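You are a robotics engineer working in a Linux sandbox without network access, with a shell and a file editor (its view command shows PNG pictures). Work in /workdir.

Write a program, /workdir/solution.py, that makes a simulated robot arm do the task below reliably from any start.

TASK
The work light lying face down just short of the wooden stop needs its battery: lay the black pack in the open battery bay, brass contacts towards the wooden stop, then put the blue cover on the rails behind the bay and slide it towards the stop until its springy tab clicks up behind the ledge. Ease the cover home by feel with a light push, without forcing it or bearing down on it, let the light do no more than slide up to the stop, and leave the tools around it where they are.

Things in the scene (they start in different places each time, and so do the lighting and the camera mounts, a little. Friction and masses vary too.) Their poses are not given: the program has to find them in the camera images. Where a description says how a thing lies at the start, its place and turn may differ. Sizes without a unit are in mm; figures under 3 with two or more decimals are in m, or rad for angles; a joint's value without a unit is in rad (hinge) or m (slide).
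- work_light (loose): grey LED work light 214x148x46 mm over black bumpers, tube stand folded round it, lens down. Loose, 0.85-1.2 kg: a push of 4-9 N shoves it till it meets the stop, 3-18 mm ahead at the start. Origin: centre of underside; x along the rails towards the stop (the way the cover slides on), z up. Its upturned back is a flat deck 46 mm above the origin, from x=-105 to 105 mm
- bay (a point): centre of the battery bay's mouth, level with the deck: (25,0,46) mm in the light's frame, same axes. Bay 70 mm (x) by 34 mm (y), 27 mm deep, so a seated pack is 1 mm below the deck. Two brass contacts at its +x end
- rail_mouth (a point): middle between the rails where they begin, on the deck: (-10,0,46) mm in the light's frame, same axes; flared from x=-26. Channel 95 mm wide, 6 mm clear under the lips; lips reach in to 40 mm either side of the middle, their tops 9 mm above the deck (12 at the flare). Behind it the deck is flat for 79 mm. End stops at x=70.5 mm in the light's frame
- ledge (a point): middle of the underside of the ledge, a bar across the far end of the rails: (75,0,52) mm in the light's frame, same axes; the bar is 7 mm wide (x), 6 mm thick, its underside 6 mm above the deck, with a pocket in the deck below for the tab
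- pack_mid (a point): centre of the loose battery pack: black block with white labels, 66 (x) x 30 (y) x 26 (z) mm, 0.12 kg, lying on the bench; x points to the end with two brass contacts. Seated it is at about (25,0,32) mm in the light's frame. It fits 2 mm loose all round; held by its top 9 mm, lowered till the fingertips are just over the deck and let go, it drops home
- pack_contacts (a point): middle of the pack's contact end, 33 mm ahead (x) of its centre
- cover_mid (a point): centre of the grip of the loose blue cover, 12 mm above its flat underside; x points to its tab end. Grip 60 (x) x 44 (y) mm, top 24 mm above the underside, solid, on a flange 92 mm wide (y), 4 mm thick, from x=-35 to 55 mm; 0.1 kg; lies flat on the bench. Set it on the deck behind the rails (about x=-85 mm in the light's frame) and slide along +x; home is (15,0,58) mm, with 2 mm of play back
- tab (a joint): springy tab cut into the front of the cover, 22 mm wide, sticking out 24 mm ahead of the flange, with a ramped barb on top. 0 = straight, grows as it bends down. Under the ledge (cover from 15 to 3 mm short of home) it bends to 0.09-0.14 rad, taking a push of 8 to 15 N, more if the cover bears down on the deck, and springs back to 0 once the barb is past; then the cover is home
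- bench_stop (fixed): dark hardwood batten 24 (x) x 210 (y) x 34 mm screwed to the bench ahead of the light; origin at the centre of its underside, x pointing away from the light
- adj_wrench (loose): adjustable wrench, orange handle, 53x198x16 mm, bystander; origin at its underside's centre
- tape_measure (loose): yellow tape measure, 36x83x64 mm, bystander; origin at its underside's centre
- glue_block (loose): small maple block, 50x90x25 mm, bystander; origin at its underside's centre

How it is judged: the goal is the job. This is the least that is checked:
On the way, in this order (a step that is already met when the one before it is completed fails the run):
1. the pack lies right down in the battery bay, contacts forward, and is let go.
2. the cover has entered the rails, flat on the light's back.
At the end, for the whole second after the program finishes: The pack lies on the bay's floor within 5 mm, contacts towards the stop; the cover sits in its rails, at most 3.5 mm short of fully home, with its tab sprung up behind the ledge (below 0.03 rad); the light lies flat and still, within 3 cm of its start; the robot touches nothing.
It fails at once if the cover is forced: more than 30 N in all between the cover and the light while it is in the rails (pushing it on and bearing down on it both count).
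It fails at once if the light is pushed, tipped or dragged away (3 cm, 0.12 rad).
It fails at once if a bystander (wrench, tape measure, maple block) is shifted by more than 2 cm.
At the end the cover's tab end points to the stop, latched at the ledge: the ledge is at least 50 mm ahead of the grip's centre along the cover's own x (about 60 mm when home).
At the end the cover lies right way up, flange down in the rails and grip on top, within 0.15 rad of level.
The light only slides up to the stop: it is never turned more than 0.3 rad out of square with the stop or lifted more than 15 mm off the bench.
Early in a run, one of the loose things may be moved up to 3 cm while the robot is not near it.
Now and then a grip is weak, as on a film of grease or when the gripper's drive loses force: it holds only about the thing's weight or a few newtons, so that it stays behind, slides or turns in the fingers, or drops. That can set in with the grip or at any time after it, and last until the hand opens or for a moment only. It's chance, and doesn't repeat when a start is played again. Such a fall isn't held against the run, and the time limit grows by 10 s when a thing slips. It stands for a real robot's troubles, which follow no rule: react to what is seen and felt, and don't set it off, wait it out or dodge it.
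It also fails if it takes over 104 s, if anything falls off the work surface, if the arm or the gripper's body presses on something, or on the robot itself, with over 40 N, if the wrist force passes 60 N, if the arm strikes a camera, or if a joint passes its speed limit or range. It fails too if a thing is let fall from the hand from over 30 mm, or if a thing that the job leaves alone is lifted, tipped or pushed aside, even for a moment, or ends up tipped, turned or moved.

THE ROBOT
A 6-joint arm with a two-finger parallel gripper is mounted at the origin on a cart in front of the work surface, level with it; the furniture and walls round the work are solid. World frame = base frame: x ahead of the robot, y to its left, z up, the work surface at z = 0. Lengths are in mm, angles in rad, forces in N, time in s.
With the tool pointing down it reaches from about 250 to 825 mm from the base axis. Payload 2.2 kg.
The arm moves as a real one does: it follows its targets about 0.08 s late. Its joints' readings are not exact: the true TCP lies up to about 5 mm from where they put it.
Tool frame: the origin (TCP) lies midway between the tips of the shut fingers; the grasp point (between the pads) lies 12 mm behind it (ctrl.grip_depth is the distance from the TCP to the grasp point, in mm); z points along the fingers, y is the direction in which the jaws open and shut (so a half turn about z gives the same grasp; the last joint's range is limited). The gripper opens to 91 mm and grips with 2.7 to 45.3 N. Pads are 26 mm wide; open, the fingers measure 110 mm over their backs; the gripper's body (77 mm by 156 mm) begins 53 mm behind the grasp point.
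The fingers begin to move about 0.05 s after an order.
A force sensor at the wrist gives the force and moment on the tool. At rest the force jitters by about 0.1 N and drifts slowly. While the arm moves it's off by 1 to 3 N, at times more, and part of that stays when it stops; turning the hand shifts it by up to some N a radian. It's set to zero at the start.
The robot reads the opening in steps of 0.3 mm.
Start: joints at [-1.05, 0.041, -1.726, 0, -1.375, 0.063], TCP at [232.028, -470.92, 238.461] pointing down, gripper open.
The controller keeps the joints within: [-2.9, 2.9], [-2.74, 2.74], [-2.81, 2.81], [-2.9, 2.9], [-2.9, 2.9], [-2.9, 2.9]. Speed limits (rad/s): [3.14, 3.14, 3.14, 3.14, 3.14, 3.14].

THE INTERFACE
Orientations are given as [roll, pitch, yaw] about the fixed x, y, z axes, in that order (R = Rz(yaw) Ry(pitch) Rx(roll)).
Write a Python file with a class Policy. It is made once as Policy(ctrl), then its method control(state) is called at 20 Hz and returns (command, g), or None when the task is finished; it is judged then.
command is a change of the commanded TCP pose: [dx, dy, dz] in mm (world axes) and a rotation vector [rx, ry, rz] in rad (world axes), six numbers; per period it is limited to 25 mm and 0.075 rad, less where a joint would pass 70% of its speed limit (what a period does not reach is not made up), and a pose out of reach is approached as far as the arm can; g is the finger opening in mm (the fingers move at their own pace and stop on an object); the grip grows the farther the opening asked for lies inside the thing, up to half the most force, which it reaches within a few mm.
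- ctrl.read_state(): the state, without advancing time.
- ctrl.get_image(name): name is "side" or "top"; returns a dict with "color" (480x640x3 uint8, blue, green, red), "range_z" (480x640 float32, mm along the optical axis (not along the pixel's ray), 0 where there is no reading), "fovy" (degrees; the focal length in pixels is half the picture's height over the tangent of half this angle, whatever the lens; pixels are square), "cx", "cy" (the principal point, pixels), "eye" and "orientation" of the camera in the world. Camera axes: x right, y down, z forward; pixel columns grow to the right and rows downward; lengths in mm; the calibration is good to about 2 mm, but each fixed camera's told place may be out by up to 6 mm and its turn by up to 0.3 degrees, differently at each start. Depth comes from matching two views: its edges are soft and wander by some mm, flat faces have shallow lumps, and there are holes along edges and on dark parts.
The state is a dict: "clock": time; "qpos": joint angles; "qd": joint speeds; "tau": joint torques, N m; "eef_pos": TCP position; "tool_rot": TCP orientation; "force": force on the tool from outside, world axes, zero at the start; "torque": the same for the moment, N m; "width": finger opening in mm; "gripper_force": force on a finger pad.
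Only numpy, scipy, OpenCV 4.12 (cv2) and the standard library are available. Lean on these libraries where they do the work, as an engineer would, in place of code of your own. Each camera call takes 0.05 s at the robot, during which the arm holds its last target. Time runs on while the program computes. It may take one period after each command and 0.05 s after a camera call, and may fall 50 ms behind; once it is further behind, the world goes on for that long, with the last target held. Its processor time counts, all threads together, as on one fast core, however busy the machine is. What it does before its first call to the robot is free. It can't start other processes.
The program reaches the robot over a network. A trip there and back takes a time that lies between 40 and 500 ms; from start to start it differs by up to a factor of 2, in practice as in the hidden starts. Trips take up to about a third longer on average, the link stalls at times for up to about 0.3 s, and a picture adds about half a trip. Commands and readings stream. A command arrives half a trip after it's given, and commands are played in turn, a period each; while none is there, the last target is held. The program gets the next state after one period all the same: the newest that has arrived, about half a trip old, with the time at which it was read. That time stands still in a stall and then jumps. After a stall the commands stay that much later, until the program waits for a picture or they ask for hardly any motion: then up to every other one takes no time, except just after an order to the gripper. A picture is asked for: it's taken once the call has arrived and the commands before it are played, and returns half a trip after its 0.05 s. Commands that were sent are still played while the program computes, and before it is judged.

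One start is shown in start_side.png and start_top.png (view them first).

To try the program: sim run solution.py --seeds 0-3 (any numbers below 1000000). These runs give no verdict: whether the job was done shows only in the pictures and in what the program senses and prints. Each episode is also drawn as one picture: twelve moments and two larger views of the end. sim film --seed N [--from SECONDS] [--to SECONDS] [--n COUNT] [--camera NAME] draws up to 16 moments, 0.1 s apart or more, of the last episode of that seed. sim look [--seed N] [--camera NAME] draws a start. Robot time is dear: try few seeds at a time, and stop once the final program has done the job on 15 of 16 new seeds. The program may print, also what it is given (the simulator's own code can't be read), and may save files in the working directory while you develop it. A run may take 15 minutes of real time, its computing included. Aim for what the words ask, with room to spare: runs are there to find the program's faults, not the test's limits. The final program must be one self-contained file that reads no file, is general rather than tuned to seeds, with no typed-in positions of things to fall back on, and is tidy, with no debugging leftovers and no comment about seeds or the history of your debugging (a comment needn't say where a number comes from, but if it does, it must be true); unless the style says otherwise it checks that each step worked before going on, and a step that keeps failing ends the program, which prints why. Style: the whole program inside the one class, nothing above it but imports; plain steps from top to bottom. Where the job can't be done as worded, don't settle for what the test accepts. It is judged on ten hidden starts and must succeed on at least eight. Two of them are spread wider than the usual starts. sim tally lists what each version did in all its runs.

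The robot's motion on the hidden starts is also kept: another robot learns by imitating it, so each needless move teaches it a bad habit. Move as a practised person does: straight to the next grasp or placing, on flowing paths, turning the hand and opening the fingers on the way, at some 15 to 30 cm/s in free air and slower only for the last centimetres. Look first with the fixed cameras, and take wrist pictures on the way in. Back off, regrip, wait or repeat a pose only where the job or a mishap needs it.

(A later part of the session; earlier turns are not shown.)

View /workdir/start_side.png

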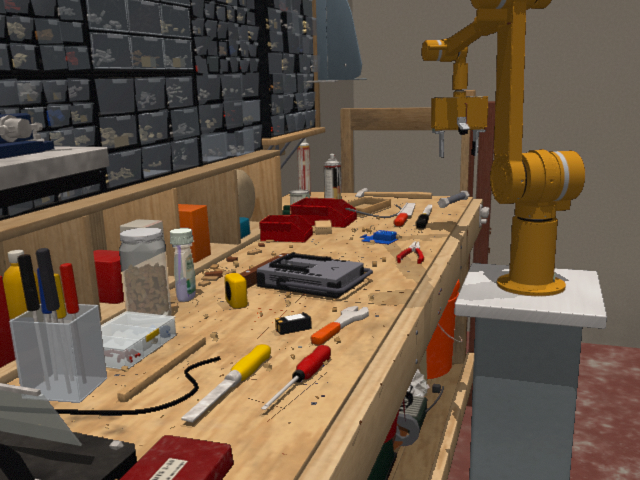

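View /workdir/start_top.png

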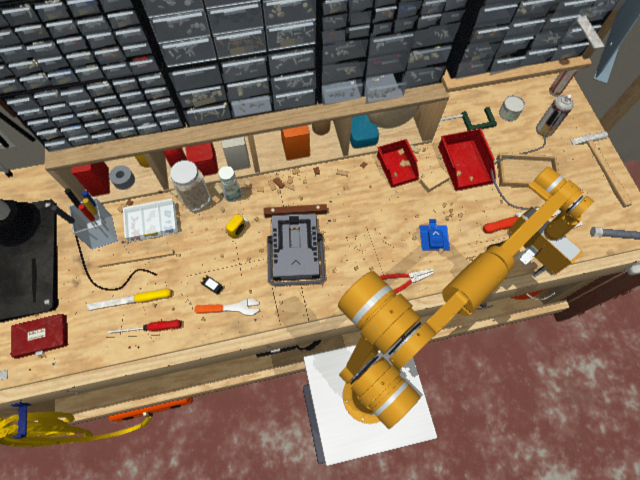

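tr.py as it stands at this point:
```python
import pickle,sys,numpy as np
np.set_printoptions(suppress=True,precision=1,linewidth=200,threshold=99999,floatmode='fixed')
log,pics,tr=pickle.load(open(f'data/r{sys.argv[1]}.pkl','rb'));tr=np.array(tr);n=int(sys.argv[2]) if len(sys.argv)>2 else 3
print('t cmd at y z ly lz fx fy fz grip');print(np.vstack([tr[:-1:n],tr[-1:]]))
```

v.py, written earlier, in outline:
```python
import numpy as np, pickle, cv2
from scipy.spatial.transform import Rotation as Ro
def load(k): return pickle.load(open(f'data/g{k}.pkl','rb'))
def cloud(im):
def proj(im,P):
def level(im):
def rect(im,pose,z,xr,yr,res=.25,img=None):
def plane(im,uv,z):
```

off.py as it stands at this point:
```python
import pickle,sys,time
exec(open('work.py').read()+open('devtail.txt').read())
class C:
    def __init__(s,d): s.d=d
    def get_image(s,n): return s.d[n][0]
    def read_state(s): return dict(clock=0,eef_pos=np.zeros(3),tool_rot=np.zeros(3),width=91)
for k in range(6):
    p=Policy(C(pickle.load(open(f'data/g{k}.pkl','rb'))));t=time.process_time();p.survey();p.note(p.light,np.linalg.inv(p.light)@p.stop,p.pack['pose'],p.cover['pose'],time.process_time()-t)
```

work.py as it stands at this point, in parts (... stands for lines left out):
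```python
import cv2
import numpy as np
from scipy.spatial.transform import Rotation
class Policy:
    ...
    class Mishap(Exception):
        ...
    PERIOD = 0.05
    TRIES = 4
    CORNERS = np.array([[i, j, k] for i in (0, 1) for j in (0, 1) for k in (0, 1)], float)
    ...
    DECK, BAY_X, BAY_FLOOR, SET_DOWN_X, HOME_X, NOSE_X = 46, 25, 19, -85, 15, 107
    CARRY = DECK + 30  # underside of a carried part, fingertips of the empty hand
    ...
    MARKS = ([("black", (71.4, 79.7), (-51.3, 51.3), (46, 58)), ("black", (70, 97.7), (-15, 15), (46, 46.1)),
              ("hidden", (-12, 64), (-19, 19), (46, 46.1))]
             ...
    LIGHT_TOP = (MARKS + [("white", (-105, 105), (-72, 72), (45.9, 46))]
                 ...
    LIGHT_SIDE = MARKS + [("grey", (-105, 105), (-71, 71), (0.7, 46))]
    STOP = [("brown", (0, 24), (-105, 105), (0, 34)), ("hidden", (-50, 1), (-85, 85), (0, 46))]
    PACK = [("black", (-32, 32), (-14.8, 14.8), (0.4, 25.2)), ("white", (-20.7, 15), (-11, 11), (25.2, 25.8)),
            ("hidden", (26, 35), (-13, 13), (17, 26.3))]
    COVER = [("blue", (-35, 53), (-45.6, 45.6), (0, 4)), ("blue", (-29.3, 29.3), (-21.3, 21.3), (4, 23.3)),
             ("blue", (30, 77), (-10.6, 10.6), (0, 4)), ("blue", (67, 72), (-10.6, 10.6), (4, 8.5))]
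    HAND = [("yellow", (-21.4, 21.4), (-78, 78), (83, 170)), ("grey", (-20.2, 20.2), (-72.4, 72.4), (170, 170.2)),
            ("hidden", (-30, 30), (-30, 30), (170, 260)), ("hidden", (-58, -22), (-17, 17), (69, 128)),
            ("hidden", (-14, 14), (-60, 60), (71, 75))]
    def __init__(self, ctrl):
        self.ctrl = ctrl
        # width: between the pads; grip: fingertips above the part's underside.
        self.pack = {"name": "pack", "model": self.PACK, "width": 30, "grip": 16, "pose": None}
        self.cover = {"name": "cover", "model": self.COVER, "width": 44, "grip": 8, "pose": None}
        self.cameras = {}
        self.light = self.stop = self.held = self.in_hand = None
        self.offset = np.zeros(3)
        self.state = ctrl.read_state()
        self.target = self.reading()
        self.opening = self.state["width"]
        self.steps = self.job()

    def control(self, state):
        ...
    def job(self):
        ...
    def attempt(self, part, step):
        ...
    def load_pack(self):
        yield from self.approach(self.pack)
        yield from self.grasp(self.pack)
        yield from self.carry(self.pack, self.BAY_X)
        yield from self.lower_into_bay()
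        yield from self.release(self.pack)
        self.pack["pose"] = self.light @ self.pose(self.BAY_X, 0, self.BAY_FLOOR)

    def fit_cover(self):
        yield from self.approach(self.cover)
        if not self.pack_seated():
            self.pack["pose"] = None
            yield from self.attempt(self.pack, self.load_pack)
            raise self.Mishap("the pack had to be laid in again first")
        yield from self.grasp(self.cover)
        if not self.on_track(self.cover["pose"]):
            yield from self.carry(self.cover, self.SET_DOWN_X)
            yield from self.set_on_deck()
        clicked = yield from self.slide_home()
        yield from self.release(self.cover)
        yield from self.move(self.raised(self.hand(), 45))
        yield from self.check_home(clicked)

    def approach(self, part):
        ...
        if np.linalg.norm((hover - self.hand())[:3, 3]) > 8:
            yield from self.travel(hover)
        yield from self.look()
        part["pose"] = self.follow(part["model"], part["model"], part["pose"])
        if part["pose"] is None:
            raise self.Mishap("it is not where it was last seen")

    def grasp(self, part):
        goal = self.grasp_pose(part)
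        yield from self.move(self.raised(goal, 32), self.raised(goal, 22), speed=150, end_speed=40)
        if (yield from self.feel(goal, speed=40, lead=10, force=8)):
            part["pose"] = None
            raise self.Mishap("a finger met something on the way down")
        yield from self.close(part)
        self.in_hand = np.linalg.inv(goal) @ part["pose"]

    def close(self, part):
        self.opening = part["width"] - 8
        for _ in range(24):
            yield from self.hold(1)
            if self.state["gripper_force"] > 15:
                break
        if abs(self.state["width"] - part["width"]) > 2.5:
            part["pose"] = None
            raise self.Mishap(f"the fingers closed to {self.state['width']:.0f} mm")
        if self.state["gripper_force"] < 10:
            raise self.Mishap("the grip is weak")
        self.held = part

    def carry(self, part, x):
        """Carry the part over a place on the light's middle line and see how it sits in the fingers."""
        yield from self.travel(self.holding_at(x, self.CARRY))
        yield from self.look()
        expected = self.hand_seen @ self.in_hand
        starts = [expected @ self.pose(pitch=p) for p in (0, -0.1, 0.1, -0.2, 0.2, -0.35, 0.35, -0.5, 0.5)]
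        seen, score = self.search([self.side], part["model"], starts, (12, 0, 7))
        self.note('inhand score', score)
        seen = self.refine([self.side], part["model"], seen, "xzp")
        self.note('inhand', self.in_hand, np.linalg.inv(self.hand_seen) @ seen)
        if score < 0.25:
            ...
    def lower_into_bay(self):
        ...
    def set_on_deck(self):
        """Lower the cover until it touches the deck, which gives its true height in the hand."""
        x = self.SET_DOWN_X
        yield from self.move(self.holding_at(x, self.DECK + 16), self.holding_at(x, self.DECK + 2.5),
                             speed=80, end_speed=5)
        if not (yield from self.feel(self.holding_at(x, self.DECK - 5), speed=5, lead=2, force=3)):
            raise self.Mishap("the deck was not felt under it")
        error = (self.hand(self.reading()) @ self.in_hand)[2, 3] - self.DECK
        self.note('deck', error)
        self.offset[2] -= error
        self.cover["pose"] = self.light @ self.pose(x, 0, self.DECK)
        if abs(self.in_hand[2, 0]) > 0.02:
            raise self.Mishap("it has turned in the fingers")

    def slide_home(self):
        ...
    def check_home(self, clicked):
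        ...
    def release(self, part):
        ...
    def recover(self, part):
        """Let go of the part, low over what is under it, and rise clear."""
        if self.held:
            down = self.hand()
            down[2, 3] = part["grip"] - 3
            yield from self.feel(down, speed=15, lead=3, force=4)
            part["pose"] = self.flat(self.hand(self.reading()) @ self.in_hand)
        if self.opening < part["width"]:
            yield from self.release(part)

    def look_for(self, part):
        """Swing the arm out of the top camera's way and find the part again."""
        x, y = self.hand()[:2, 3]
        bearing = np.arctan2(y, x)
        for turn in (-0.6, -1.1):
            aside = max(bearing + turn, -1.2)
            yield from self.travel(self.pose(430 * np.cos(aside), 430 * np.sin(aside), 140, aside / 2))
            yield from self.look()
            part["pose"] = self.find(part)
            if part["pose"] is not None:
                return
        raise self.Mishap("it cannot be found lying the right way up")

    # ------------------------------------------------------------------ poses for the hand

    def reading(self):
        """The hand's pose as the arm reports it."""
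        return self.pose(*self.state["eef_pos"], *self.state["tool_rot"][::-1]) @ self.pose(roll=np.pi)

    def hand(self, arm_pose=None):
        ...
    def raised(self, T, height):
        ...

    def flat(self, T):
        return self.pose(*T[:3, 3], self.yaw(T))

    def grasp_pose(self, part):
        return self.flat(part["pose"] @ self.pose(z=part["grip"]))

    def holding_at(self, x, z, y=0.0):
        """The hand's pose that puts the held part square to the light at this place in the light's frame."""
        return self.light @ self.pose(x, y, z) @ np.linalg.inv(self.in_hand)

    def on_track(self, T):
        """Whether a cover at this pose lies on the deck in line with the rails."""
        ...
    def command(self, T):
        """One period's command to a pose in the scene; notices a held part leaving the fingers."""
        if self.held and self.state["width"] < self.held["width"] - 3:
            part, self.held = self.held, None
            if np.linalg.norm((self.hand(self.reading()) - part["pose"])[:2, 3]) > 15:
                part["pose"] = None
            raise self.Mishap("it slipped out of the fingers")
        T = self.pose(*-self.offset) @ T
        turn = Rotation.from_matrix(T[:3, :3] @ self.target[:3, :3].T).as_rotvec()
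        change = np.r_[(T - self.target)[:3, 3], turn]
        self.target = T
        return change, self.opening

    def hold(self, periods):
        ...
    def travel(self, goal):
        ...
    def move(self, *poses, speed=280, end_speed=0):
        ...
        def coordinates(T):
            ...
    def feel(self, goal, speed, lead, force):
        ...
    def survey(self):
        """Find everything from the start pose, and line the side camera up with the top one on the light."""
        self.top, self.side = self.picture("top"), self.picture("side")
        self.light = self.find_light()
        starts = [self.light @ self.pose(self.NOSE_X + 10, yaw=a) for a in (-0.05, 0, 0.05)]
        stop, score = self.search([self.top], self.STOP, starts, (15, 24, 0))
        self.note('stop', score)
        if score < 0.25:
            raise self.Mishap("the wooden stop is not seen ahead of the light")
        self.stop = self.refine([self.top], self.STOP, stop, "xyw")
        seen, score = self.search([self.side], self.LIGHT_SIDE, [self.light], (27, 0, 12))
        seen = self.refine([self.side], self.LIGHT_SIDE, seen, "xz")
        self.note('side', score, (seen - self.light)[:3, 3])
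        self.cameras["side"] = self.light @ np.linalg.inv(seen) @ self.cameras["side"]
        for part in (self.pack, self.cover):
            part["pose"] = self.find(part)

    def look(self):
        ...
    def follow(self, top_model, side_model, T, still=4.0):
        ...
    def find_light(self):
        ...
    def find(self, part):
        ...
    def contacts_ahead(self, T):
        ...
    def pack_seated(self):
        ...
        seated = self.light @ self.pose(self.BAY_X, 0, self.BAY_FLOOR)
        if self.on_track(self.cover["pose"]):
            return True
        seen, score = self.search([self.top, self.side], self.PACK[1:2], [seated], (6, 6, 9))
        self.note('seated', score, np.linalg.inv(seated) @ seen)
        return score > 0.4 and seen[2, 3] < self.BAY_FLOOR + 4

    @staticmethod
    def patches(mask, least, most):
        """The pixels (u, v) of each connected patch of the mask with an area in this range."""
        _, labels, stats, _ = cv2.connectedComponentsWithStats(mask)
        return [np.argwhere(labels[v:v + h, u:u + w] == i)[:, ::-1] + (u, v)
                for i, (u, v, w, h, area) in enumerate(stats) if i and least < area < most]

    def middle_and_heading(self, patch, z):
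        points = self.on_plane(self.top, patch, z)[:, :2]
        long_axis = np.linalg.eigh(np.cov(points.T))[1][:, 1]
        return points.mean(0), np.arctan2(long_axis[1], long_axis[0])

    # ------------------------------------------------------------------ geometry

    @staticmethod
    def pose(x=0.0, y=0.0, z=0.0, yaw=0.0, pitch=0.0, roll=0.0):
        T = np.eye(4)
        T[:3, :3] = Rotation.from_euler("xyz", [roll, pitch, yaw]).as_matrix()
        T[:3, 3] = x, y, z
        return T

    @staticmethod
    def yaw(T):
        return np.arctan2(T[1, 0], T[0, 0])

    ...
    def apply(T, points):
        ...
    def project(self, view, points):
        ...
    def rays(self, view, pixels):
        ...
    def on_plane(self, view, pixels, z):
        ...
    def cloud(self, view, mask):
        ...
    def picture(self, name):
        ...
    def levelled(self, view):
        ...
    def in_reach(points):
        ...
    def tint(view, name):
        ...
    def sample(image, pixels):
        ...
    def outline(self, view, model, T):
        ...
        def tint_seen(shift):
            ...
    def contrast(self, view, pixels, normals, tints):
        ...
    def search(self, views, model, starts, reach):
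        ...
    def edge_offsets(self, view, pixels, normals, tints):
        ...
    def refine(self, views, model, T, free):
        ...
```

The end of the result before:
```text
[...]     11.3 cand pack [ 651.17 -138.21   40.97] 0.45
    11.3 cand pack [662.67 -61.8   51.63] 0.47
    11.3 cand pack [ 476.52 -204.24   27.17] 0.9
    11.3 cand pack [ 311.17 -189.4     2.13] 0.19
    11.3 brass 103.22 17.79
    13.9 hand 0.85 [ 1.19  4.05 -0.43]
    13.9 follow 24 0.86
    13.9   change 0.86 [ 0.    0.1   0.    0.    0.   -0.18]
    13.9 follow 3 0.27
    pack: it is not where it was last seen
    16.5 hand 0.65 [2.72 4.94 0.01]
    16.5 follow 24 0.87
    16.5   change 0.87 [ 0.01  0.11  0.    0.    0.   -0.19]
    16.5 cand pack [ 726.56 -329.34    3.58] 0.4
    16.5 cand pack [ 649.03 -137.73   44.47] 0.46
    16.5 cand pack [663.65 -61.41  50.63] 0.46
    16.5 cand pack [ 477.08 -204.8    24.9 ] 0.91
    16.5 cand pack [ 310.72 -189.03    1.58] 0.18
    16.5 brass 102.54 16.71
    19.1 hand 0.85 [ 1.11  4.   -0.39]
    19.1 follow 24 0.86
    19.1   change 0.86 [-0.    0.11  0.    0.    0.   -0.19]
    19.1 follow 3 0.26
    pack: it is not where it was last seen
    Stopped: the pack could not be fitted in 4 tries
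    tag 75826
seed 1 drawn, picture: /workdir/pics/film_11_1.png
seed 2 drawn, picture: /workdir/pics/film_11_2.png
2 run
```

```bash
cd /workdir; python3 tr.py 62098 3; cat > show.py <<'E'
import pickle,sys,cv2,numpy as np
from v import proj
rows=[]
for tag in sys.argv[1:]:
    log,pics,tr=pickle.load(open(f'data/r{tag}.pkl','rb'))
    for n in('top','side'):
        o=[]
        for nm,im,st in [p for p in pics[2:] if p[0]==n][:6]:
            u,v=proj(im,st['eef_pos']-[0,0,25]).astype(int)
            o.append(cv2.resize(cv2.getRectSubPix(im['color'],(107,107),(int(u),int(v))),None,fx=3,fy=3,interpolation=cv2.INTER_CUBIC))
        rows.append(np.hstack(o+[0*o[0]]*(6-len(o))))
cv2.imwrite('pics/a.png',np.vstack(rows))
E
python3 show.py 62098 75826
```

View /workdir/pics/a.png

```text
t cmd at y z ly lz fx fy fz grip
[[  23.7 -112.1 -111.8   -0.4   -0.0    0.0    0.8    0.0    0.0    0.0   22.6    0.3    0.5    0.0]
 [  23.8 -111.2 -111.8   -0.4   -0.0    0.0    0.8    0.1   -0.4    0.2   22.6    0.3    0.5    0.0]
 [  24.0 -108.9 -111.8   -0.4   -0.0    0.0    0.8    0.1   -0.0    0.1   22.6    0.3    0.4    0.0]
 [  24.1 -105.4 -111.8   -0.4   -0.0    0.0    0.8   -1.7    0.1    7.3   22.6    0.4    0.8    0.0]
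 [  24.3 -101.8 -109.6   -0.4   -0.0    0.0    1.0   -0.9   -0.8    4.5   22.6    0.3    0.7    0.0]
 [  24.4  -98.2 -106.0   -0.2   -0.0    0.0    1.1   -1.0   -0.9    2.4   22.6    0.2    0.6    0.0]
 [  24.6  -94.9 -102.6   -0.1   -0.0    0.0    1.1   -0.4   -0.8    1.1   22.6    0.2    0.5    0.0]
 [  24.7  -91.3  -99.1   -0.1    0.0    0.0    1.1   -0.0   -0.6    0.5   22.6    0.1    0.5    0.0]
 [  24.9  -88.1  -96.0   -0.0   -0.0    0.0    1.1   -0.2   -1.1   -0.3   22.6    0.1    0.4    0.0]
 [  25.0  -84.7  -92.8    0.0    0.0    0.0    1.1    0.2   -0.9   -0.9   22.6    0.1    0.4    0.0]
 [  25.2  -81.6  -89.5    0.1    0.0    0.0    1.1    0.2   -0.7   -1.9   22.6    0.1    0.4    0.0]
 [  25.3  -78.4  -86.4    0.1    0.0    0.0    1.1    0.4   -0.8   -2.6   22.6    0.1    0.3    0.0]
 [  25.5  -75.5  -83.5    0.1    0.0    0.0    1.0    0.6   -0.7   -3.4   22.6    0.1    0.3    0.0]
 [  25.6  -72.3  -80.3    0.2    0.1    0.0    0.9    2.0   -1.0   -9.7   22.6    0.0   -0.0    0.0]
 [  25.8  -68.8  -75.7    0.1    1.8    0.0    0.4    1.8   -0.6   -9.3   22.6    0.0   -0.0    0.0]
 [  25.9  -65.0  -71.7    0.1    2.3    0.0   -0.1    1.4   -0.6  -11.4   22.6    0.1    0.2    0.0]
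 [  26.1  -61.3  -67.4    0.0    2.2    0.0   -0.6    1.6   -0.9  -11.7   22.6    0.1    0.2    0.0]
 [  26.2  -57.5  -63.0   -0.1    2.1    0.0   -1.2    1.8   -0.7  -10.6   22.6    0.1    0.1    0.0]
 [  26.4  -53.8  -58.4   -0.2    1.6    0.0   -1.6    1.7   -0.7   -9.3   22.6    0.0   -0.0    0.0]
 [  26.5  -50.0  -54.9   -0.1    0.3    0.0   -2.0    1.5   -1.1   -9.6   22.6    0.0   -0.0    0.0]
 [  26.7  -46.5  -50.7   -0.2    0.1    0.0   -2.3    0.3   -0.4   -1.9   22.6    0.3    0.4    0.1]
 [  26.8  -43.5  -46.6   -0.3    0.1    0.0   -2.3   -0.4   -0.3    0.8   22.6    0.4    0.6    0.1]
 [  27.0  -41.1  -43.0   -0.3    0.1    0.0   -2.3   -0.5   -0.3    2.3   22.6    0.5    0.6    0.1]
 [  27.1  -39.0  -40.0   -0.3    0.1    0.0   -2.2   -0.6   -0.8    3.8   22.6    0.5    0.7    0.1]
 [  27.3  -37.4  -37.7   -0.3    0.1    0.0   -2.1   -0.6   -0.4    5.0   22.6    0.6    0.8    0.1]
 [  27.4  -35.9  -35.5   -0.3    0.2    0.0   -2.0   -1.2   -0.4    6.2   22.6    0.6    0.8    0.1]
 [  27.6  -34.8  -33.9   -0.3    0.2    0.0   -1.7   -1.1   -0.4    7.0   22.6    0.6    0.9    0.1]
 [  27.7  -33.8  -32.4   -0.3    0.1    0.0   -1.4   -1.4   -0.4    7.4   22.6    0.5    0.9    0.1]
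 [  27.9  -33.0  -31.3   -0.3    0.2    0.0   -1.1   -1.3   -0.7    7.6   22.6    0.4    0.9    0.1]
 [  28.0  -32.3  -30.6   -0.3    0.1    0.0   -0.8   -1.3   -0.6    7.1   22.6    0.4    0.9    0.1]
 [  28.2  -31.5  -29.8   -0.2    0.2    0.0   -0.5   -1.1   -0.9    6.7   22.6    0.4    0.8    0.1]
 [  28.3  -30.8  -29.1   -0.2    0.1    0.0   -0.3   -0.9   -1.3    6.0   22.6    0.4    0.8    0.1]
 [  28.5  -30.0  -28.5   -0.1    0.1    0.0   -0.2   -1.0   -1.1    5.8   22.6    0.4    0.8    0.1]
 [  28.6  -29.3  -27.8   -0.0    0.2    0.0   -0.2   -1.1   -0.9    5.4   22.6    0.4    0.8    0.0]
 [  28.8  -28.5  -27.1   -0.0    0.1    0.0   -0.2   -0.9   -0.9    5.4   22.6    0.4    0.8    0.0]
 [  28.9  -27.8  -26.3   -0.0    0.1    0.0   -0.2   -0.9   -0.7    5.5   22.6    0.4    0.8    0.1]
 [  29.1  -27.0  -25.6    0.0    0.2    0.0   -0.2   -1.1   -0.7    5.7   22.6    0.4    0.8    0.0]
 [  29.2  -26.3  -25.0   -0.0    0.2    0.0   -0.2   -1.9   -0.9    6.2   22.6    0.4    1.0    0.0]
 [  29.4  -25.5  -24.8   -0.0    0.2    0.0   -0.2   -3.8   -0.2    7.7   22.6    0.3    1.2    0.0]
 [  29.5  -24.8  -24.2   -0.1    0.1    0.0   -0.2   -3.8   -0.6    7.8   22.6    0.3    1.3    0.0]
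 [  29.7  -24.0  -23.6   -0.1    0.1    0.0   -0.2   -4.4   -0.6    8.1   22.6    0.3    1.3    0.0]
 [  29.8  -23.3  -23.0   -0.1    0.1    0.0   -0.2   -5.3   -0.5    8.5   22.6    0.3    1.4    0.0]
 [  30.0  -22.5  -22.2   -0.1    0.2    0.0   -0.2   -4.2   -0.8    7.6   22.6    0.3    1.3    0.0]
 [  30.1  -21.8  -21.3   -0.1    0.2    0.0   -0.2   -4.3   -0.6    8.1   22.6    0.3    1.3    0.0]
 [  30.3  -21.0  -20.4   -0.1    0.1    0.0   -0.2   -4.3   -0.7    7.8   22.6    0.3    1.3    0.0]
 [  30.4  -20.3  -19.9   -0.2    0.2    0.0   -0.2   -4.9   -0.8    8.5   22.6    0.3    1.4    0.0]
 [  30.6  -19.5  -19.1   -0.2    0.2    0.0   -0.2   -4.0   -0.6    8.0   22.6    0.3    1.3    0.0]
 [  30.7  -18.8  -18.2   -0.2    0.2    0.0   -0.2   -4.1   -0.6    7.8   22.6    0.3    1.3    0.0]
 [  30.9  -18.0  -17.3   -0.2    0.2    0.0   -0.2   -3.4   -0.8    7.2   22.6    0.3    1.2    0.0]
 [  31.0  -17.3  -17.0   -0.1    0.2    0.0   -0.2   -4.5   -0.9    7.3   22.6    0.2    1.3    0.0]
 [  31.2  -16.5  -16.0   -0.1    0.2    0.0   -0.2   -4.2   -0.6    7.7   22.6    0.3    1.3    0.0]
 [  31.3  -15.8  -15.1   -0.1    0.2    0.0   -0.2   -4.4   -0.7    7.7   22.6    0.3    1.3    0.0]
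 [  31.5  -15.0  -14.8   -0.1    0.2    0.0   -0.2   -4.8   -0.9    8.2   22.6    0.2    1.4    0.0]
 [  31.6  -14.3  -13.8   -0.1    0.2    0.0   -0.2   -4.3   -0.7    7.9   22.6    0.3    1.3    0.0]
 [  31.8  -13.5  -12.9   -0.2    0.2    0.0   -0.2   -4.2   -0.5    7.8   22.6    0.3    1.3    0.0]
 [  31.9  -12.8  -12.3   -0.1    0.2    0.0   -0.2   -4.9   -0.9    8.1   22.6    0.3    1.4    0.0]
 [  32.1  -12.0  -11.7   -0.1    0.2    0.0   -0.2   -4.5   -0.7    7.5   22.6    0.3    1.3    0.0]
 [  32.2  -11.3  -10.7   -0.1    0.2    0.0   -0.2   -4.5   -0.9    7.9   22.6    0.3    1.3    0.0]
 [  32.4  -10.5   -9.9   -0.2    0.2    0.0   -0.2   -4.2   -0.9    7.4   22.6    0.3    1.3    0.0]
 [  32.5   -9.8   -9.4   -0.1    0.2    0.0   -0.2   -4.2   -0.8    7.7   22.6    0.3    1.3    0.0]
 [  32.7   -9.0   -9.0   -0.2    0.2    0.0   -0.2   -6.1   -0.8    8.8   22.6    0.2    1.5    0.0]
 [  32.8   -8.3   -8.4   -0.1    0.2    0.0   -0.2   -6.7   -0.6    9.2   22.6    0.2    1.6    0.0]
 [  33.0   -7.5   -7.8   -0.2    0.2    0.0   -0.2   -7.1   -0.8   10.0   22.6    0.2    1.7    0.0]
 [  33.1   -6.8   -7.3   -0.2    0.2    0.0   -0.2   -8.0   -0.6   10.1   22.6    0.2    1.8    0.0]
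 [  33.3   -6.0   -6.8   -0.2    0.2    0.0   -0.2   -8.5   -0.8   10.7   22.6    0.1    1.9    0.0]
 [  33.4   -5.3   -6.2   -0.2    0.2    0.0   -0.2   -8.7   -0.5   10.7   22.6    0.1    1.9    0.0]
 [  33.6   -4.5   -5.0   -0.2    0.2    0.0   -0.2   -6.1   -0.8    8.5   22.6    0.1    1.5    0.0]
 [  33.7   -3.8   -3.9   -0.2    0.2    0.0   -0.2   -4.7   -0.9    7.4   22.6    0.2    1.2    0.0]
 [  33.9   -3.0   -3.0   -0.2    0.2    0.0   -0.2   -4.7   -1.0    7.7   22.6    0.2    1.3    0.0]
 [  34.0   -2.3   -2.0   -0.1    0.2    0.0   -0.2   -4.3   -1.0    7.2   22.6    0.2    1.3    0.0]
 [  34.2   -1.5   -1.1   -0.1    0.2    0.0   -0.2   -4.2   -0.9    7.6   22.6    0.3    1.3    0.0]
 [  34.3   -0.8    0.4   -0.1    0.2    0.0   -0.2    6.3   -1.9   -1.1   22.6    0.2   -0.6    0.0]
 [  34.5   -0.0    1.2   -0.1    0.2    0.0   -0.2   -2.3   -1.0    6.2   22.6    0.4    0.9    0.0]
 [  34.6    0.7    2.1   -0.0    0.3    0.0   -0.2   -1.4   -0.7    5.7   22.6    0.4    0.8    0.0]
 [  34.8    1.5    3.0    0.0    0.3    0.0   -0.2   -1.3   -0.8    5.1   22.6    0.4    0.8    0.1]
 [  34.9    2.2    3.7    0.0    0.2    0.0   -0.2   -1.1   -1.2    5.1   22.6    0.4    0.8    0.1]
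 [  35.1    3.0    4.3    0.0    0.3    0.0   -0.2   -1.1   -0.9    5.1   22.6    0.4    0.8    0.1]
 [  35.2    3.7    4.4   -0.0    0.2    0.0   -0.2   -4.0   -0.4    7.4   22.6    0.3    1.3    0.0]
 [  35.4    4.5    4.4    0.0    0.2    0.0   -0.2   -6.7   -0.3    9.2   22.6    0.3    1.6    0.0]
 [  35.5    5.2    4.4    0.0    0.2    0.0   -0.2   -9.2   -0.5   11.1   22.6    0.2    2.0    0.1]
 [  35.7    6.0    4.4   -0.0    0.2    0.0   -0.2  -11.9   -0.3   13.0   22.6    0.1    2.4    0.2]
 [  35.8    6.7    4.4    0.0    0.2    0.0   -0.2  -14.1    0.4   14.7   22.6    0.1    2.8    0.2]
 [  36.0    7.5    4.6   -0.1    0.2    0.0   -0.2  -16.0   -0.7   15.5   22.7   -0.3    3.1    0.2]
 [  36.1    8.2    4.7   -0.1    0.2    0.0   -0.2  -18.0   -0.4   18.0   22.7   -0.0    3.4    0.1]
 [  36.4    0.0    0.0    0.0    0.0    0.0    0.0  -21.3    0.2   18.0    0.0    0.0    0.0    0.0]]
```

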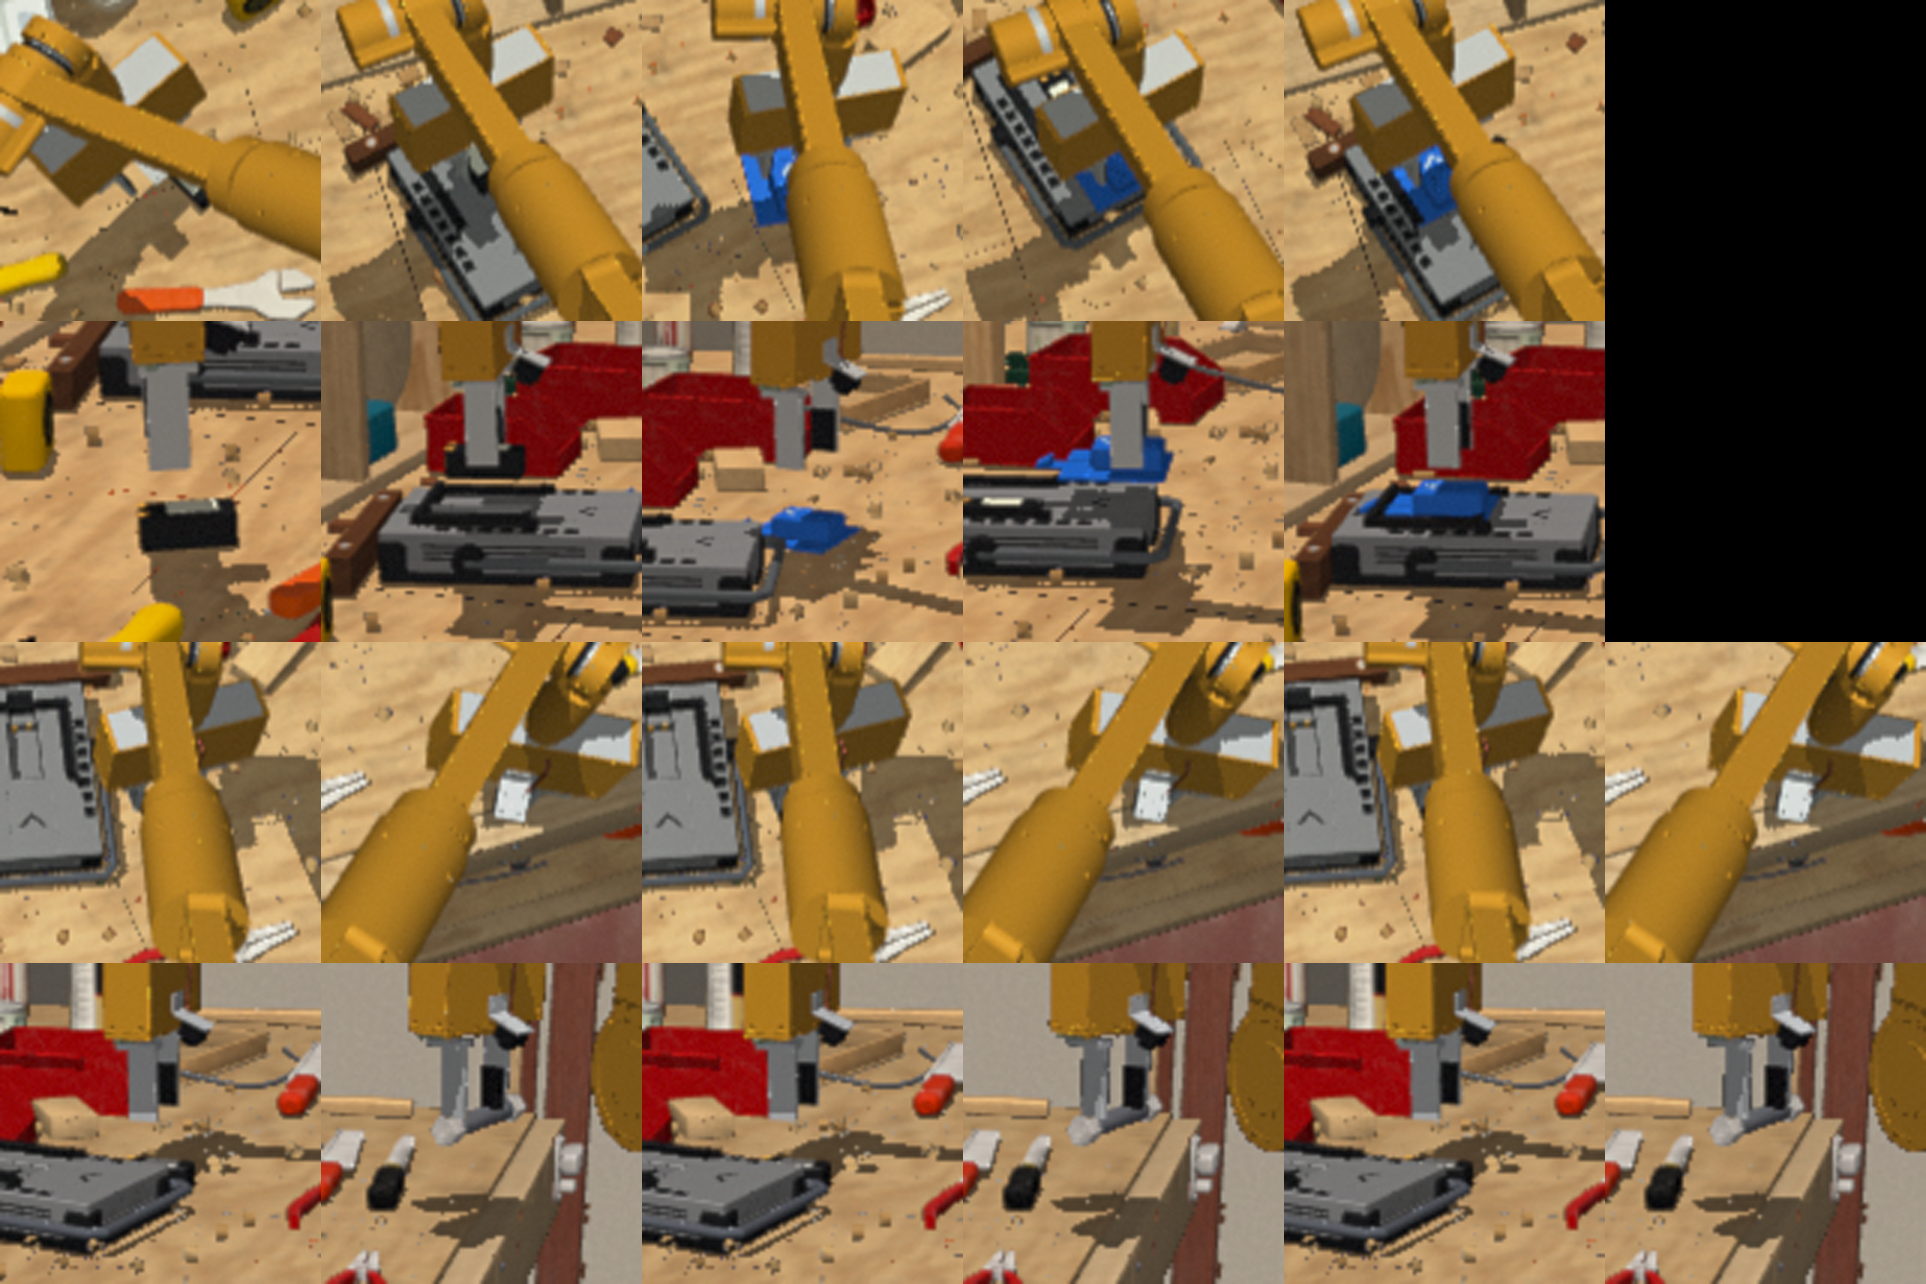

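```bash
cd /workdir; cat > raw.py <<'E'
import pickle,sys,numpy as np
np.set_printoptions(suppress=True,precision=2,linewidth=200,threshold=99999,floatmode='fixed')
log,pics,tr=pickle.load(open(f'data/r{sys.argv[1]}.pkl','rb'));a,b,n=map(float,sys.argv[2:5])
print(np.array([np.r_[st['clock'],T[:3,3],st['eef_pos'],st['force'],st['width'],st['gripper_force'],st['tool_rot'][1]*100] for T,g,st in log if a<st['clock']<b])[::int(n)])
E
python3 raw.py 62098 21.5 27.3 2; python3 raw.py 62098 11.2 14.8 2
```

```text
[[ 21.78 499.78  -4.58  82.43 500.10  -5.01  88.13   0.62   1.47  -1.15  43.75  22.61  -0.23]
 [ 21.88 499.30  -4.66  74.45 500.10  -4.99  88.13   0.77   1.56  -1.04  43.75  22.61  -0.22]
 [ 21.98 499.11  -4.70  67.34 499.94  -5.00  87.65   0.45   1.32  -1.06  43.75  22.61  -0.13]
 [ 22.07 499.08  -4.70  62.68 501.18  -4.94  83.40   1.30   1.70  -0.16  43.75  22.61  -0.48]
 [ 22.18 499.08  -4.70  60.24 499.98  -5.01  73.77   0.52   2.04  -1.00  43.75  22.61  -0.39]
 [ 22.27 499.08  -4.70  59.36 498.97  -5.06  66.78   1.03   1.47  -0.84  43.75  22.61  -0.21]
 [ 22.38 499.08  -4.70  59.11 498.90  -5.10  62.20   0.45   1.43  -0.91  43.75  22.61  -0.22]
 [ 22.48 499.08  -4.70  58.86 499.07  -5.07  60.58   0.69   1.84  -0.91  43.75  22.61  -0.28]
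 [ 22.58 499.08  -4.70  58.36 499.28  -5.05  60.06   0.52   1.68  -0.67  43.75  22.61  -0.36]
 [ 22.68 499.08  -4.70  58.03 499.35  -5.05  60.03   0.50   1.69  -0.53  43.75  22.61  -0.39]
 [ 22.78 499.08  -4.70  57.86 499.45  -5.04  59.86   0.49   1.76  -0.36  43.75  22.61  -0.44]
 [ 22.88 499.08  -4.70  57.36 499.34  -5.05  59.22   0.64   1.91  -0.52  43.75  22.61  -0.40]
 [ 22.98 499.08  -4.70  56.86 499.23  -5.06  58.82   0.55   1.74  -0.86  43.75  22.61  -0.37]
 [ 23.07 499.08  -4.70  56.58 499.29  -5.07  58.58   0.50   2.22  -0.45  43.75  22.61  -0.38]
 [ 23.18 499.08  -4.70  56.08 499.29  -5.06  58.08   0.62   1.85  -0.72  43.75  22.61  -0.38]
 [ 23.28 499.08  -4.70  55.58 499.23  -5.08  57.58   0.33   2.03  -0.58  43.75  22.61  -0.36]
 [ 23.38 499.08  -4.70  58.20 499.27  -5.05  57.40   0.10   1.84   2.65  43.75  22.61  -0.37]
 [ 23.48 499.08  -4.70  58.20 499.37  -5.07  57.37  -1.04   1.78   6.59  43.75  22.61  -0.39]
 [ 23.58 499.08  -4.70  58.20 499.42  -5.05  57.36  -1.62   2.02   8.51  43.75  22.61  -0.40]
 [ 23.68 499.22  -4.64  58.25 499.45  -5.05  57.37  -1.60   2.00   8.47  43.75  22.61  -0.40]
 [ 23.78 499.94  -4.43  58.36 499.43  -5.04  57.35  -1.38   2.07   8.55  43.75  22.61  -0.40]
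 [ 23.88 501.24  -4.09  58.45 499.43  -5.05  57.37  -1.40   2.01   8.74  43.75  22.61  -0.40]
 [ 23.98 503.14  -3.61  58.55 499.42  -5.07  57.36  -1.53   2.00   8.54  43.75  22.61  -0.40]
 [ 24.08 505.52  -3.03  58.65 499.43  -5.03  57.38  -1.33   1.93   8.55  43.75  22.61  -0.40]
 [ 24.18 507.94  -2.43  58.92 499.67  -4.97  57.36  -2.77   0.77  13.78  43.75  22.61  -0.35]
 [ 24.27 510.21  -1.88  59.14 501.56  -4.52  57.36  -2.29   0.99  13.00  43.75  22.61  -0.41]
 [ 24.38 512.57  -1.31  59.30 503.92  -3.91  57.36  -2.38   1.10  11.18  43.75  22.61  -0.34]
 [ 24.48 514.85  -0.77  59.43 506.20  -3.35  57.39  -1.76   1.14  10.42  43.75  22.61  -0.32]
 [ 24.58 516.96  -0.28  59.56 508.32  -2.78  57.38  -1.81   1.17   9.61  43.75  22.61  -0.29]
 [ 24.68 519.24   0.24  59.69 510.57  -2.22  57.37  -1.77   1.26   9.39  43.75  22.61  -0.26]
 [ 24.78 521.34   0.72  59.82 512.66  -1.72  57.40  -1.73   1.47   8.48  43.75  22.61  -0.25]
 [ 24.88 523.49   1.20  59.95 514.80  -1.20  57.40  -1.55   0.93   8.20  43.75  22.61  -0.23]
 [ 24.98 525.70   1.70  60.08 517.01  -0.67  57.40  -1.42   1.13   7.32  43.75  22.61  -0.22]
 [ 25.08 527.70   2.14  60.21 519.01  -0.19  57.41  -1.00   1.45   7.33  43.75  22.61  -0.20]
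 [ 25.18 529.81   2.61  60.33 521.11   0.30  57.41  -1.22   1.37   6.60  43.75  22.61  -0.19]
 [ 25.28 531.84   3.05  60.46 523.14   0.76  57.43  -0.87   1.34   6.15  43.75  22.61  -0.18]
 [ 25.38 533.86   3.50  60.57 525.14   1.23  57.45  -1.24   1.35   5.39  43.75  22.61  -0.17]
 [ 25.48 535.70   3.90  60.66 526.98   1.66  57.45  -0.89   1.48   5.09  43.75  22.61  -0.15]
 [ 25.58 537.85   4.36  60.59 529.13   2.18  57.46   0.25   1.76  -0.30  43.75  22.61  -0.08]
 [ 25.68 540.05   4.83  60.34 531.62   2.80  58.02   0.55   1.59  -1.14  43.75  22.61  -0.03]
 [ 25.77 542.49   5.36  59.93 534.59   3.38  59.21   0.31   1.85  -0.83  43.75  22.61  -0.15]
 [ 25.88 544.93   5.90  59.31 537.16   3.98  59.60  -0.08   1.67  -2.95  43.75  22.61  -0.11]
 [ 25.98 547.38   6.43  58.63 539.56   4.43  59.65   0.01   1.67  -3.83  43.75  22.61  -0.14]
 [ 26.08 549.82   6.98  57.91 542.67   5.09  59.58   0.12   1.45  -3.20  43.75  22.61  -0.21]
 [ 26.18 552.25   7.53  57.17 545.69   5.66  59.52   0.09   1.72  -2.69  43.75  22.61  -0.33]
 [ 26.28 554.69   8.09  56.45 548.68   6.24  59.38   0.43   1.47  -1.48  43.75  22.61  -0.44]
 [ 26.38 557.12   8.66  55.76 551.43   6.84  59.02   0.22   1.67  -0.85  43.75  22.61  -0.51]
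 [ 26.48 559.56   9.23  55.12 553.75   7.37  58.20   0.46   1.72  -0.99  43.75  22.61  -0.48]
 [ 26.57 561.93   9.78  54.63 555.87   7.87  57.55  -0.36   1.50   3.27  43.75  22.61  -0.45]
 [ 26.68 564.02  10.27  54.29 558.99   8.54  57.54  -1.19   1.67   6.57  43.75  22.61  -0.56]
 [ 26.77 565.88  10.71  54.01 561.58   9.09  57.52  -1.79   1.30   8.57  43.75  22.61  -0.63]
 [ 26.88 567.51  11.11  53.72 564.08   9.63  57.53  -2.01   1.63   9.81  43.75  22.61  -0.67]
 [ 26.98 568.95  11.46  53.43 566.53  10.13  57.54  -2.02   1.61  10.74  43.75  22.61  -0.72]
 [ 27.08 570.23  11.78  53.16 568.48  10.57  57.52  -2.02   1.22  11.74  43.75  22.61  -0.76]
 [ 27.18 571.35  12.07  52.94 570.11  10.93  57.54  -2.18   1.31  12.67  43.75  22.61  -0.80]
 [ 27.27 572.34  12.33  52.76 571.68  11.27  57.55  -2.12   1.49  13.47  43.75  22.61  -0.83]]
[[ 11.47 608.30  20.80  89.30 608.53  21.20  94.56   0.54   1.67  -1.14  29.75  22.65  -0.16]
 [ 11.58 608.11  19.92  81.35 608.52  21.22  94.56   0.94   1.75  -1.07  29.75  22.65  -0.15]
 [ 11.68 608.04  19.55  74.07 608.42  20.96  94.06   0.46   1.51  -1.10  29.75  22.65  -0.07]
 [ 11.78 608.02  19.48  69.24 610.24  20.19  90.69   0.73   1.70  -1.08  29.75  22.65  -0.40]
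 [ 11.88 608.02  19.47  66.64 612.15  19.51  83.85   0.58   2.03  -0.45  29.75  22.65  -0.90]
 [ 11.97 608.02  19.47  65.62 610.38  19.09  75.79   0.51   0.94  -1.10  29.75  22.65  -0.57]
 [ 12.08 608.02  19.47  65.44 608.93  18.94  69.66   0.71   1.56  -1.68  29.75  22.65  -0.32]
 [ 12.18 608.02  19.47  64.86 608.60  18.91  67.36   0.49   1.69  -1.20  29.75  22.65  -0.31]
 [ 12.28 608.02  19.47  64.06 608.57  18.92  66.73   0.59   1.75  -1.08  29.75  22.65  -0.35]
 [ 12.38 608.02  19.47  63.50 608.51  18.92  66.50   0.52   1.58  -1.04  29.75  22.65  -0.37]
 [ 12.47 608.02  19.47  63.03 608.55  18.90  66.03   0.40   1.70  -0.75  29.75  22.65  -0.41]
 [ 12.58 608.02  19.47  62.23 608.32  18.87  64.82   0.58   1.98  -1.11  29.75  22.65  -0.35]
 [ 12.68 608.02  19.47  61.43 608.18  18.92  64.22   0.63   1.89  -0.54  29.75  22.65  -0.31]
 [ 12.78 608.02  19.47  60.63 608.21  19.12  63.59   0.24   1.84  -0.78  29.75  22.65  -0.34]
 [ 12.88 608.02  19.47  59.94 608.17  19.12  62.78   0.65   1.69  -0.89  29.75  22.65  -0.33]
 [ 12.97 608.02  19.47  59.94 608.15  19.11  62.00   0.75   1.59  -0.99  29.75  22.65  -0.33]
 [ 13.08 608.02  19.47  59.94 608.15  19.11  61.14   0.45   1.82  -0.92  29.75  22.65  -0.33]
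 [ 13.18 608.02  19.47  59.04 608.07  19.11  60.62   0.50   1.70  -0.99  29.75  22.65  -0.31]
 [ 13.28 608.02  19.47  57.24 608.09  19.11  60.61   0.51   1.71  -0.89  29.75  22.65  -0.31]
 [ 13.38 608.02  19.47  56.60 608.09  19.12  60.60   0.47   1.89  -0.83  29.75  22.65  -0.31]
 [ 13.48 608.02  19.47  55.76 608.70  19.15  59.76   0.43   1.55  -0.88  29.75  22.65  -0.46]
 [ 13.58 608.02  19.47  53.96 608.14  19.12  57.68   0.03   1.52  -1.28  29.75  22.65  -0.33]
 [ 13.68 608.02  19.47  52.89 607.88  19.09  56.89   0.65   1.67  -1.20  29.75  22.65  -0.26]
 [ 13.78 608.02  19.47  52.03 608.25  19.13  56.03   0.52   1.66  -1.10  29.75  22.65  -0.36]
 [ 13.88 608.02  19.47  50.77 608.16  19.12  54.38   0.77   1.62  -1.13  29.75  22.65  -0.33]
 [ 13.97 608.02  19.47  50.77 608.00  19.11  53.29   0.71   1.60  -1.03  29.75  22.65  -0.29]
 [ 14.08 608.02  19.47  50.77 608.22  19.14  52.29   0.67   1.84  -0.91  29.75  22.65  -0.35]
 [ 14.18 608.02  19.47  50.77 608.08  19.08  51.47   0.88   1.57  -0.82  29.75  22.65  -0.30]
 [ 14.28 608.02  19.47  50.77 608.05  19.10  51.37   0.54   1.90  -1.12  29.75  22.65  -0.30]
 [ 14.38 608.02  19.47  50.77 608.04  19.11  51.37   0.47   1.85  -0.91  29.75  22.65  -0.30]
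 [ 14.48 608.02  19.47  52.27 608.10  19.10  51.43   0.45   1.94   0.15  37.10   0.00  -0.31]
 [ 14.58 608.02  19.47  59.77 608.05  19.10  51.40   0.25   1.79  -0.04  39.55   0.00  -0.30]
 [ 14.68 606.41  16.61  72.23 608.12  19.11  51.45   0.69   1.82  -0.08  39.90   0.00  -0.31]
 [ 14.78 597.97   1.64  77.92 607.90  19.07  51.67   1.21   1.60  -0.59  47.60   0.00  -0.27]]
```

```bash
cd /workdir; cat > ed.py <<'E'
import re
class F:
    def __init__(s,f='work.py'): s.f=f;s.t=open(f).read()
    def r(s,a,b):
        assert s.t.count(a)==1,(s.t.count(a),a);s.t=s.t.replace(a,b)
    def m(s,name,new):
        m=re.search(r'(    @staticmethod\n)?    def %s\(.*?\n(?=\n    (def |@|# ---)|\Z)'%name,s.t,re.S);assert m,name
        s.t=s.t[:m.start()]+new.strip('\n')+'\n'+s.t[m.end():] if new else s.t[:m.start()]+s.t[m.end()+1:]
    def save(s): open(s.f,'w').write(s.t);open('dev.py','w').write(s.t+open('devtail.txt').read())
E
cat > e1.py <<'E'
from ed import F
f=F()
f.r('''        self.target = self.reading()
''','''        self.target = self.pose(*self.START, self.yaw(self.reading()))
''')
f.r('''    TRIES = 4
''','''    TRIES = 4
    START = (232.028, -470.92, 238.461)  # the controller's TCP target at the start
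''')
f.r('''"grip": 16, "pose": None}''','''"grip": 16, "pose": None, "lost": False}''')
f.r('''"grip": 8, "pose": None}''','''"grip": 8, "pose": None, "lost": False}''')
f.r("        yield from self.approach(self.pack)\n","        yield from self.look_for(self.pack)\n")
f.r("        yield from self.approach(self.cover)\n","        yield from self.approach_cover()\n")
f.r("            self.pack[\"pose\"] = None\n","")
f.m('approach','''
    def approach_cover(self):
        """Hover over the cover and see how it lies under the hand; if it is not there, look for it."""
        cover = self.cover
        if not cover["lost"]:
            self.open_for(cover)
            yield from self.travel(self.above(cover))
            yield from self.look()
            seen = self.follow(self.COVER, self.COVER, cover["pose"])
            if seen is not None:
                cover["pose"] = seen
                return
        yield from self.look_for(cover)

    def look_for(self, part):
        """Find a part from just short of it, where the arm does not hide it from the top camera."""
        self.open_for(part)
        goal = self.above(part)
        for turn in (-0.27, -0.7, 0.7):
            aside = max(self.bearing(goal) + turn, -1.1)
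            here, stand = self.hand(), self.pose(450 * np.cos(aside), 450 * np.sin(aside), 110, aside / 2)
            if self.bearing(here) < aside < self.bearing(goal):
                across = np.array([-np.sin(aside), np.cos(aside)])
                share = max(here[:2, 3] @ across / ((here - goal)[:2, 3] @ across), 0.3)
                yaw = self.yaw(here) + share * (self.yaw(goal) - self.yaw(here))
                stand = self.pose(*(here + share * (goal - here))[:2, 3], 110, yaw)
            yield from self.travel(stand)
            yield from self.look()
            seen = self.find(part)
            if seen is not None:
                part.update(pose=seen, lost=False)
                return
        raise self.Mishap("it cannot be found lying the right way up")
''')
i=f.t.rindex('    def look_for');j=f.t.index('    # ------------------------------------------------------------------ poses for');f.t=f.t[:i]+f.t[j:]
f.m('grasp','''
    def grasp(self, part):
        goal = self.grasp_pose(part)
        self.open_for(part)
        over = [self.above(part)] if np.linalg.norm((goal - self.hand())[:2, 3]) > 15 else []
        yield from self.move(*over, self.raised(goal, 36), self.raised(goal, 26 - part["grip"] + 5), end_speed=25)
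        if (yield from self.feel(goal, speed=25, force=8)):
            part["lost"] = True
            raise self.Mishap("a finger met something on the way down")
        yield from self.close(part)
        self.in_hand = np.linalg.inv(goal) @ part["pose"]
''')
f.m('close','''
    def close(self, part):
        """Grip the part, and grip it anew if the pads do not press as they should."""
        for _ in range(self.TRIES):
            self.opening = part["width"] - 8
            for _ in range(20):
                yield from self.hold(1)
                if self.state["gripper_force"] > 15:
                    break
            if abs(self.state["width"] - part["width"]) > 2.5:
                part["lost"] = True
                raise self.Mishap(f"the fingers closed to {self.state['width']:.0f} mm")
            if self.state["gripper_force"] > 10:
                self.held = part
                return
            print(f"{part['name']}: the grip is weak, gripping again")
            yield from self.release(part)
        raise self.Mishap("the grip stays weak")
''')
f.r('''            if np.linalg.norm((self.hand(self.reading()) - part["pose"])[:2, 3]) > 15:
                part["pose"] = None
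''','''            last_held = self.flat(self.hand(self.reading()) @ self.in_hand)
            if np.linalg.norm((last_held - part["pose"])[:2, 3]) > 15:
                part.update(pose=last_held, lost=True)
''')
f.r('''    def holding_at(''','''    def above(self, part):
        T = self.grasp_pose(part)
        return self.raised(T, max(self.CARRY - T[2, 3], 40))

    def open_for(self, part):
        self.opening = part["width"] + (10 if self.on_track(part["pose"]) else 24)

    def holding_at(''')
f.r('''    @staticmethod
    def apply(''','''    @staticmethod
    def bearing(T):
        return np.arctan2(T[1, 3], T[0, 3])

    @staticmethod
    def apply(''')
f.r('''            part["pose"] = self.find(part)

    def look(''','''            seen = self.find(part)
            part.update(pose=self.light if seen is None else seen, lost=seen is None)

    def look(''')
f.m('feel','''
    def feel(self, goal, speed, force, clear_below=-np.inf):
        """Move straight down to the goal's height and return whether something was met on the way.

        The target only runs a little ahead of the last reading, which bounds the contact force
        however late the readings are. Below the height clear_below the pace picks up.
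        """
        zero, z = self.state["force"][2], self.hand()[2, 3]
        for _ in range(200):
            seen = self.hand(self.reading())[2, 3]
            if self.state["force"][2] - zero > force:
                return True
            if seen < goal[2, 3] + 0.8:
                return False
            pace = 2.5 * speed if seen < clear_below else speed
            z = max(z - pace * self.PERIOD, min(seen - 1 - 0.35 * pace, z), goal[2, 3])
            yield self.command(self.raised(goal, z - goal[2, 3]))
        return True
''')
f.r("speed=15, lead=3, force=4","speed=12, force=4")
f.r("speed=5, lead=2, force=3","speed=4, force=2.5")
f.save()
E
python3 e1.py; cp dev.py ex.py; cat >> ex.py <<'E'
_Q=Policy
class Policy(_Q):
    def lower_into_bay(s):
        for dx,dy in((3.5,0),(-3.5,0),(0,3.5),(0,-3.5),(0,0)):
            x=25+dx
            yield from s.move(s.holding_at(x,48.5,dy),speed=60,end_speed=8);yield from s.hold(6)
            free=s.state
            hit=yield from s.feel(s.holding_at(x,32.5,dy),8,4,58)
            yield from s.hold(6)
            s.note('rim',dx,dy,hit,(s.hand(s.reading())@s.in_hand)[2,3],(s.state["force"] - free["force"]) @ s.light[:3, :3], (s.state["torque"] - free["torque"]) @ s.light[:3, :3])
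            if not hit: return
            yield from s.move(s.holding_at(x,50,dy),speed=60)
    def set_on_deck(s):
        x=-85
        yield from s.move(s.holding_at(x,62),s.holding_at(x,48.5),speed=80,end_speed=4)
        yield from s.feel(s.holding_at(x,41),4,2.5);s.note('touch',(s.hand(s.reading())@s.in_hand)[2,3])
        yield from s.hold(15)
        for i in range(50): yield s.command(s.raised(s.hand(),.1))
        yield from s.hold(10);s.note('up')
        yield from s.move(s.holding_at(x,47.1),speed=5);yield from s.hold(10);s.note('slide')
        yield from s.move(s.holding_at(-10,47.1),speed=25);yield from s.hold(10)
        yield from s.move(s.holding_at(20,47.1),speed=5);yield from s.hold(10)
        s.TRIES=0;raise s.Mishap('x')
    def recover(s,p):
        raise s.Mishap('end')
        yield
E
sim run ex.py --seeds 2
```

```text
seed 2: ran (41.88 s, 1.18 s of it while the program computed)
  peaks (forces smoothed over 0.04 s; joint_speed as a share of its limit): {'wrist_N': 12.7, 'joint_speed': 0.22}
  printed:
    0.0 light 0.87
    0.0 stop 0.54
    0.0 side 0.8 [ 8.23 -1.87 -3.07]
    0.0 cand pack [ 650.98 -137.86   42.01] 0.44
    0.0 cand pack [662.64 -61.01  52.29] 0.47
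    0.0 cand pack [ 390.82 -565.37    2.24] 0.31
    0.0 cand pack [ 478.   -205.03   24.55] 0.9
    0.0 brass 102.75 16.84
    0.0 cand cover [423.31 421.15   6.28] 1.0
    3.2 hand 0.77 [1.19 4.76 0.09]
    3.2 follow 24 0.87
    3.2   change 0.87 [ 0.    0.11  0.    0.    0.   -0.19]
    3.2 cand pack [ 725.78 -329.77    3.64] 0.4
    3.2 cand pack [ 652.32 -137.15   42.34] 0.43
    3.2 cand pack [665.67 -62.4   46.2 ] 0.46
    3.2 cand pack [ 393.39 -571.27    1.7 ] 0.15
    3.2 cand pack [ 477.18 -204.33   26.66] 0.9
    3.2 cand pack [ 308.66 -181.98    5.49] 0.23
    3.2 cand pack [ 264.58 -139.27    7.57] 0.28
    3.2 brass 104.29 16.8
    8.2 hand 0.76 [ 0.56  3.44 -0.79]
    8.2 follow 24 0.54
    8.2   change 0.54 [-0.01  0.2   0.    0.    0.   -0.6 ]
    8.2 inhand score 0.54
    8.2 inhand [  0.   0. -16.   0.   0.   0.] [ -1.5    0.   -16.    -0.    -2.74  -0.  ]
    11.0 rim 3.5 0 True 40.34 [-4.13  2.08 13.08] [0.37 0.51 0.05]
    14.0 rim -3.5 0 False 32.22 [ 2.42 -0.05  0.62] [ 0.   -0.49 -0.03]
    17.6 hand 0.74 [-0.79 -0.7  -1.72]
    17.6 follow 24 0.71
    17.6   change 0.71 [-1.08 -0.16  0.    0.    0.   -0.08]
    17.6 follow 4 0.13
    17.6   change 0.66 [13.78 25.1   0.    0.    0.    0.51]
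    17.6 seated 0.55 [-6. -0.  3.  0.  0.  0.]
    23.8 hand 0.81 [ 0.18  3.09 -0.59]
    23.8 follow 24 0.41
    23.8   change 0.41 [-1.55  0.82  0.    0.    0.   -1.38]
    23.8 inhand score 0.89
    23.8 inhand [ 0.  0. -8.  0.  0.  0.] [-0.57  0.   -7.59  0.    0.94  0.  ]
    25.3 touch 46.95
    29.0 up
    30.3 slide
    cover: x
    Stopped: end
    tag 75826
seed 2 drawn, picture: /workdir/pics/film_12_2.png
1 run
```

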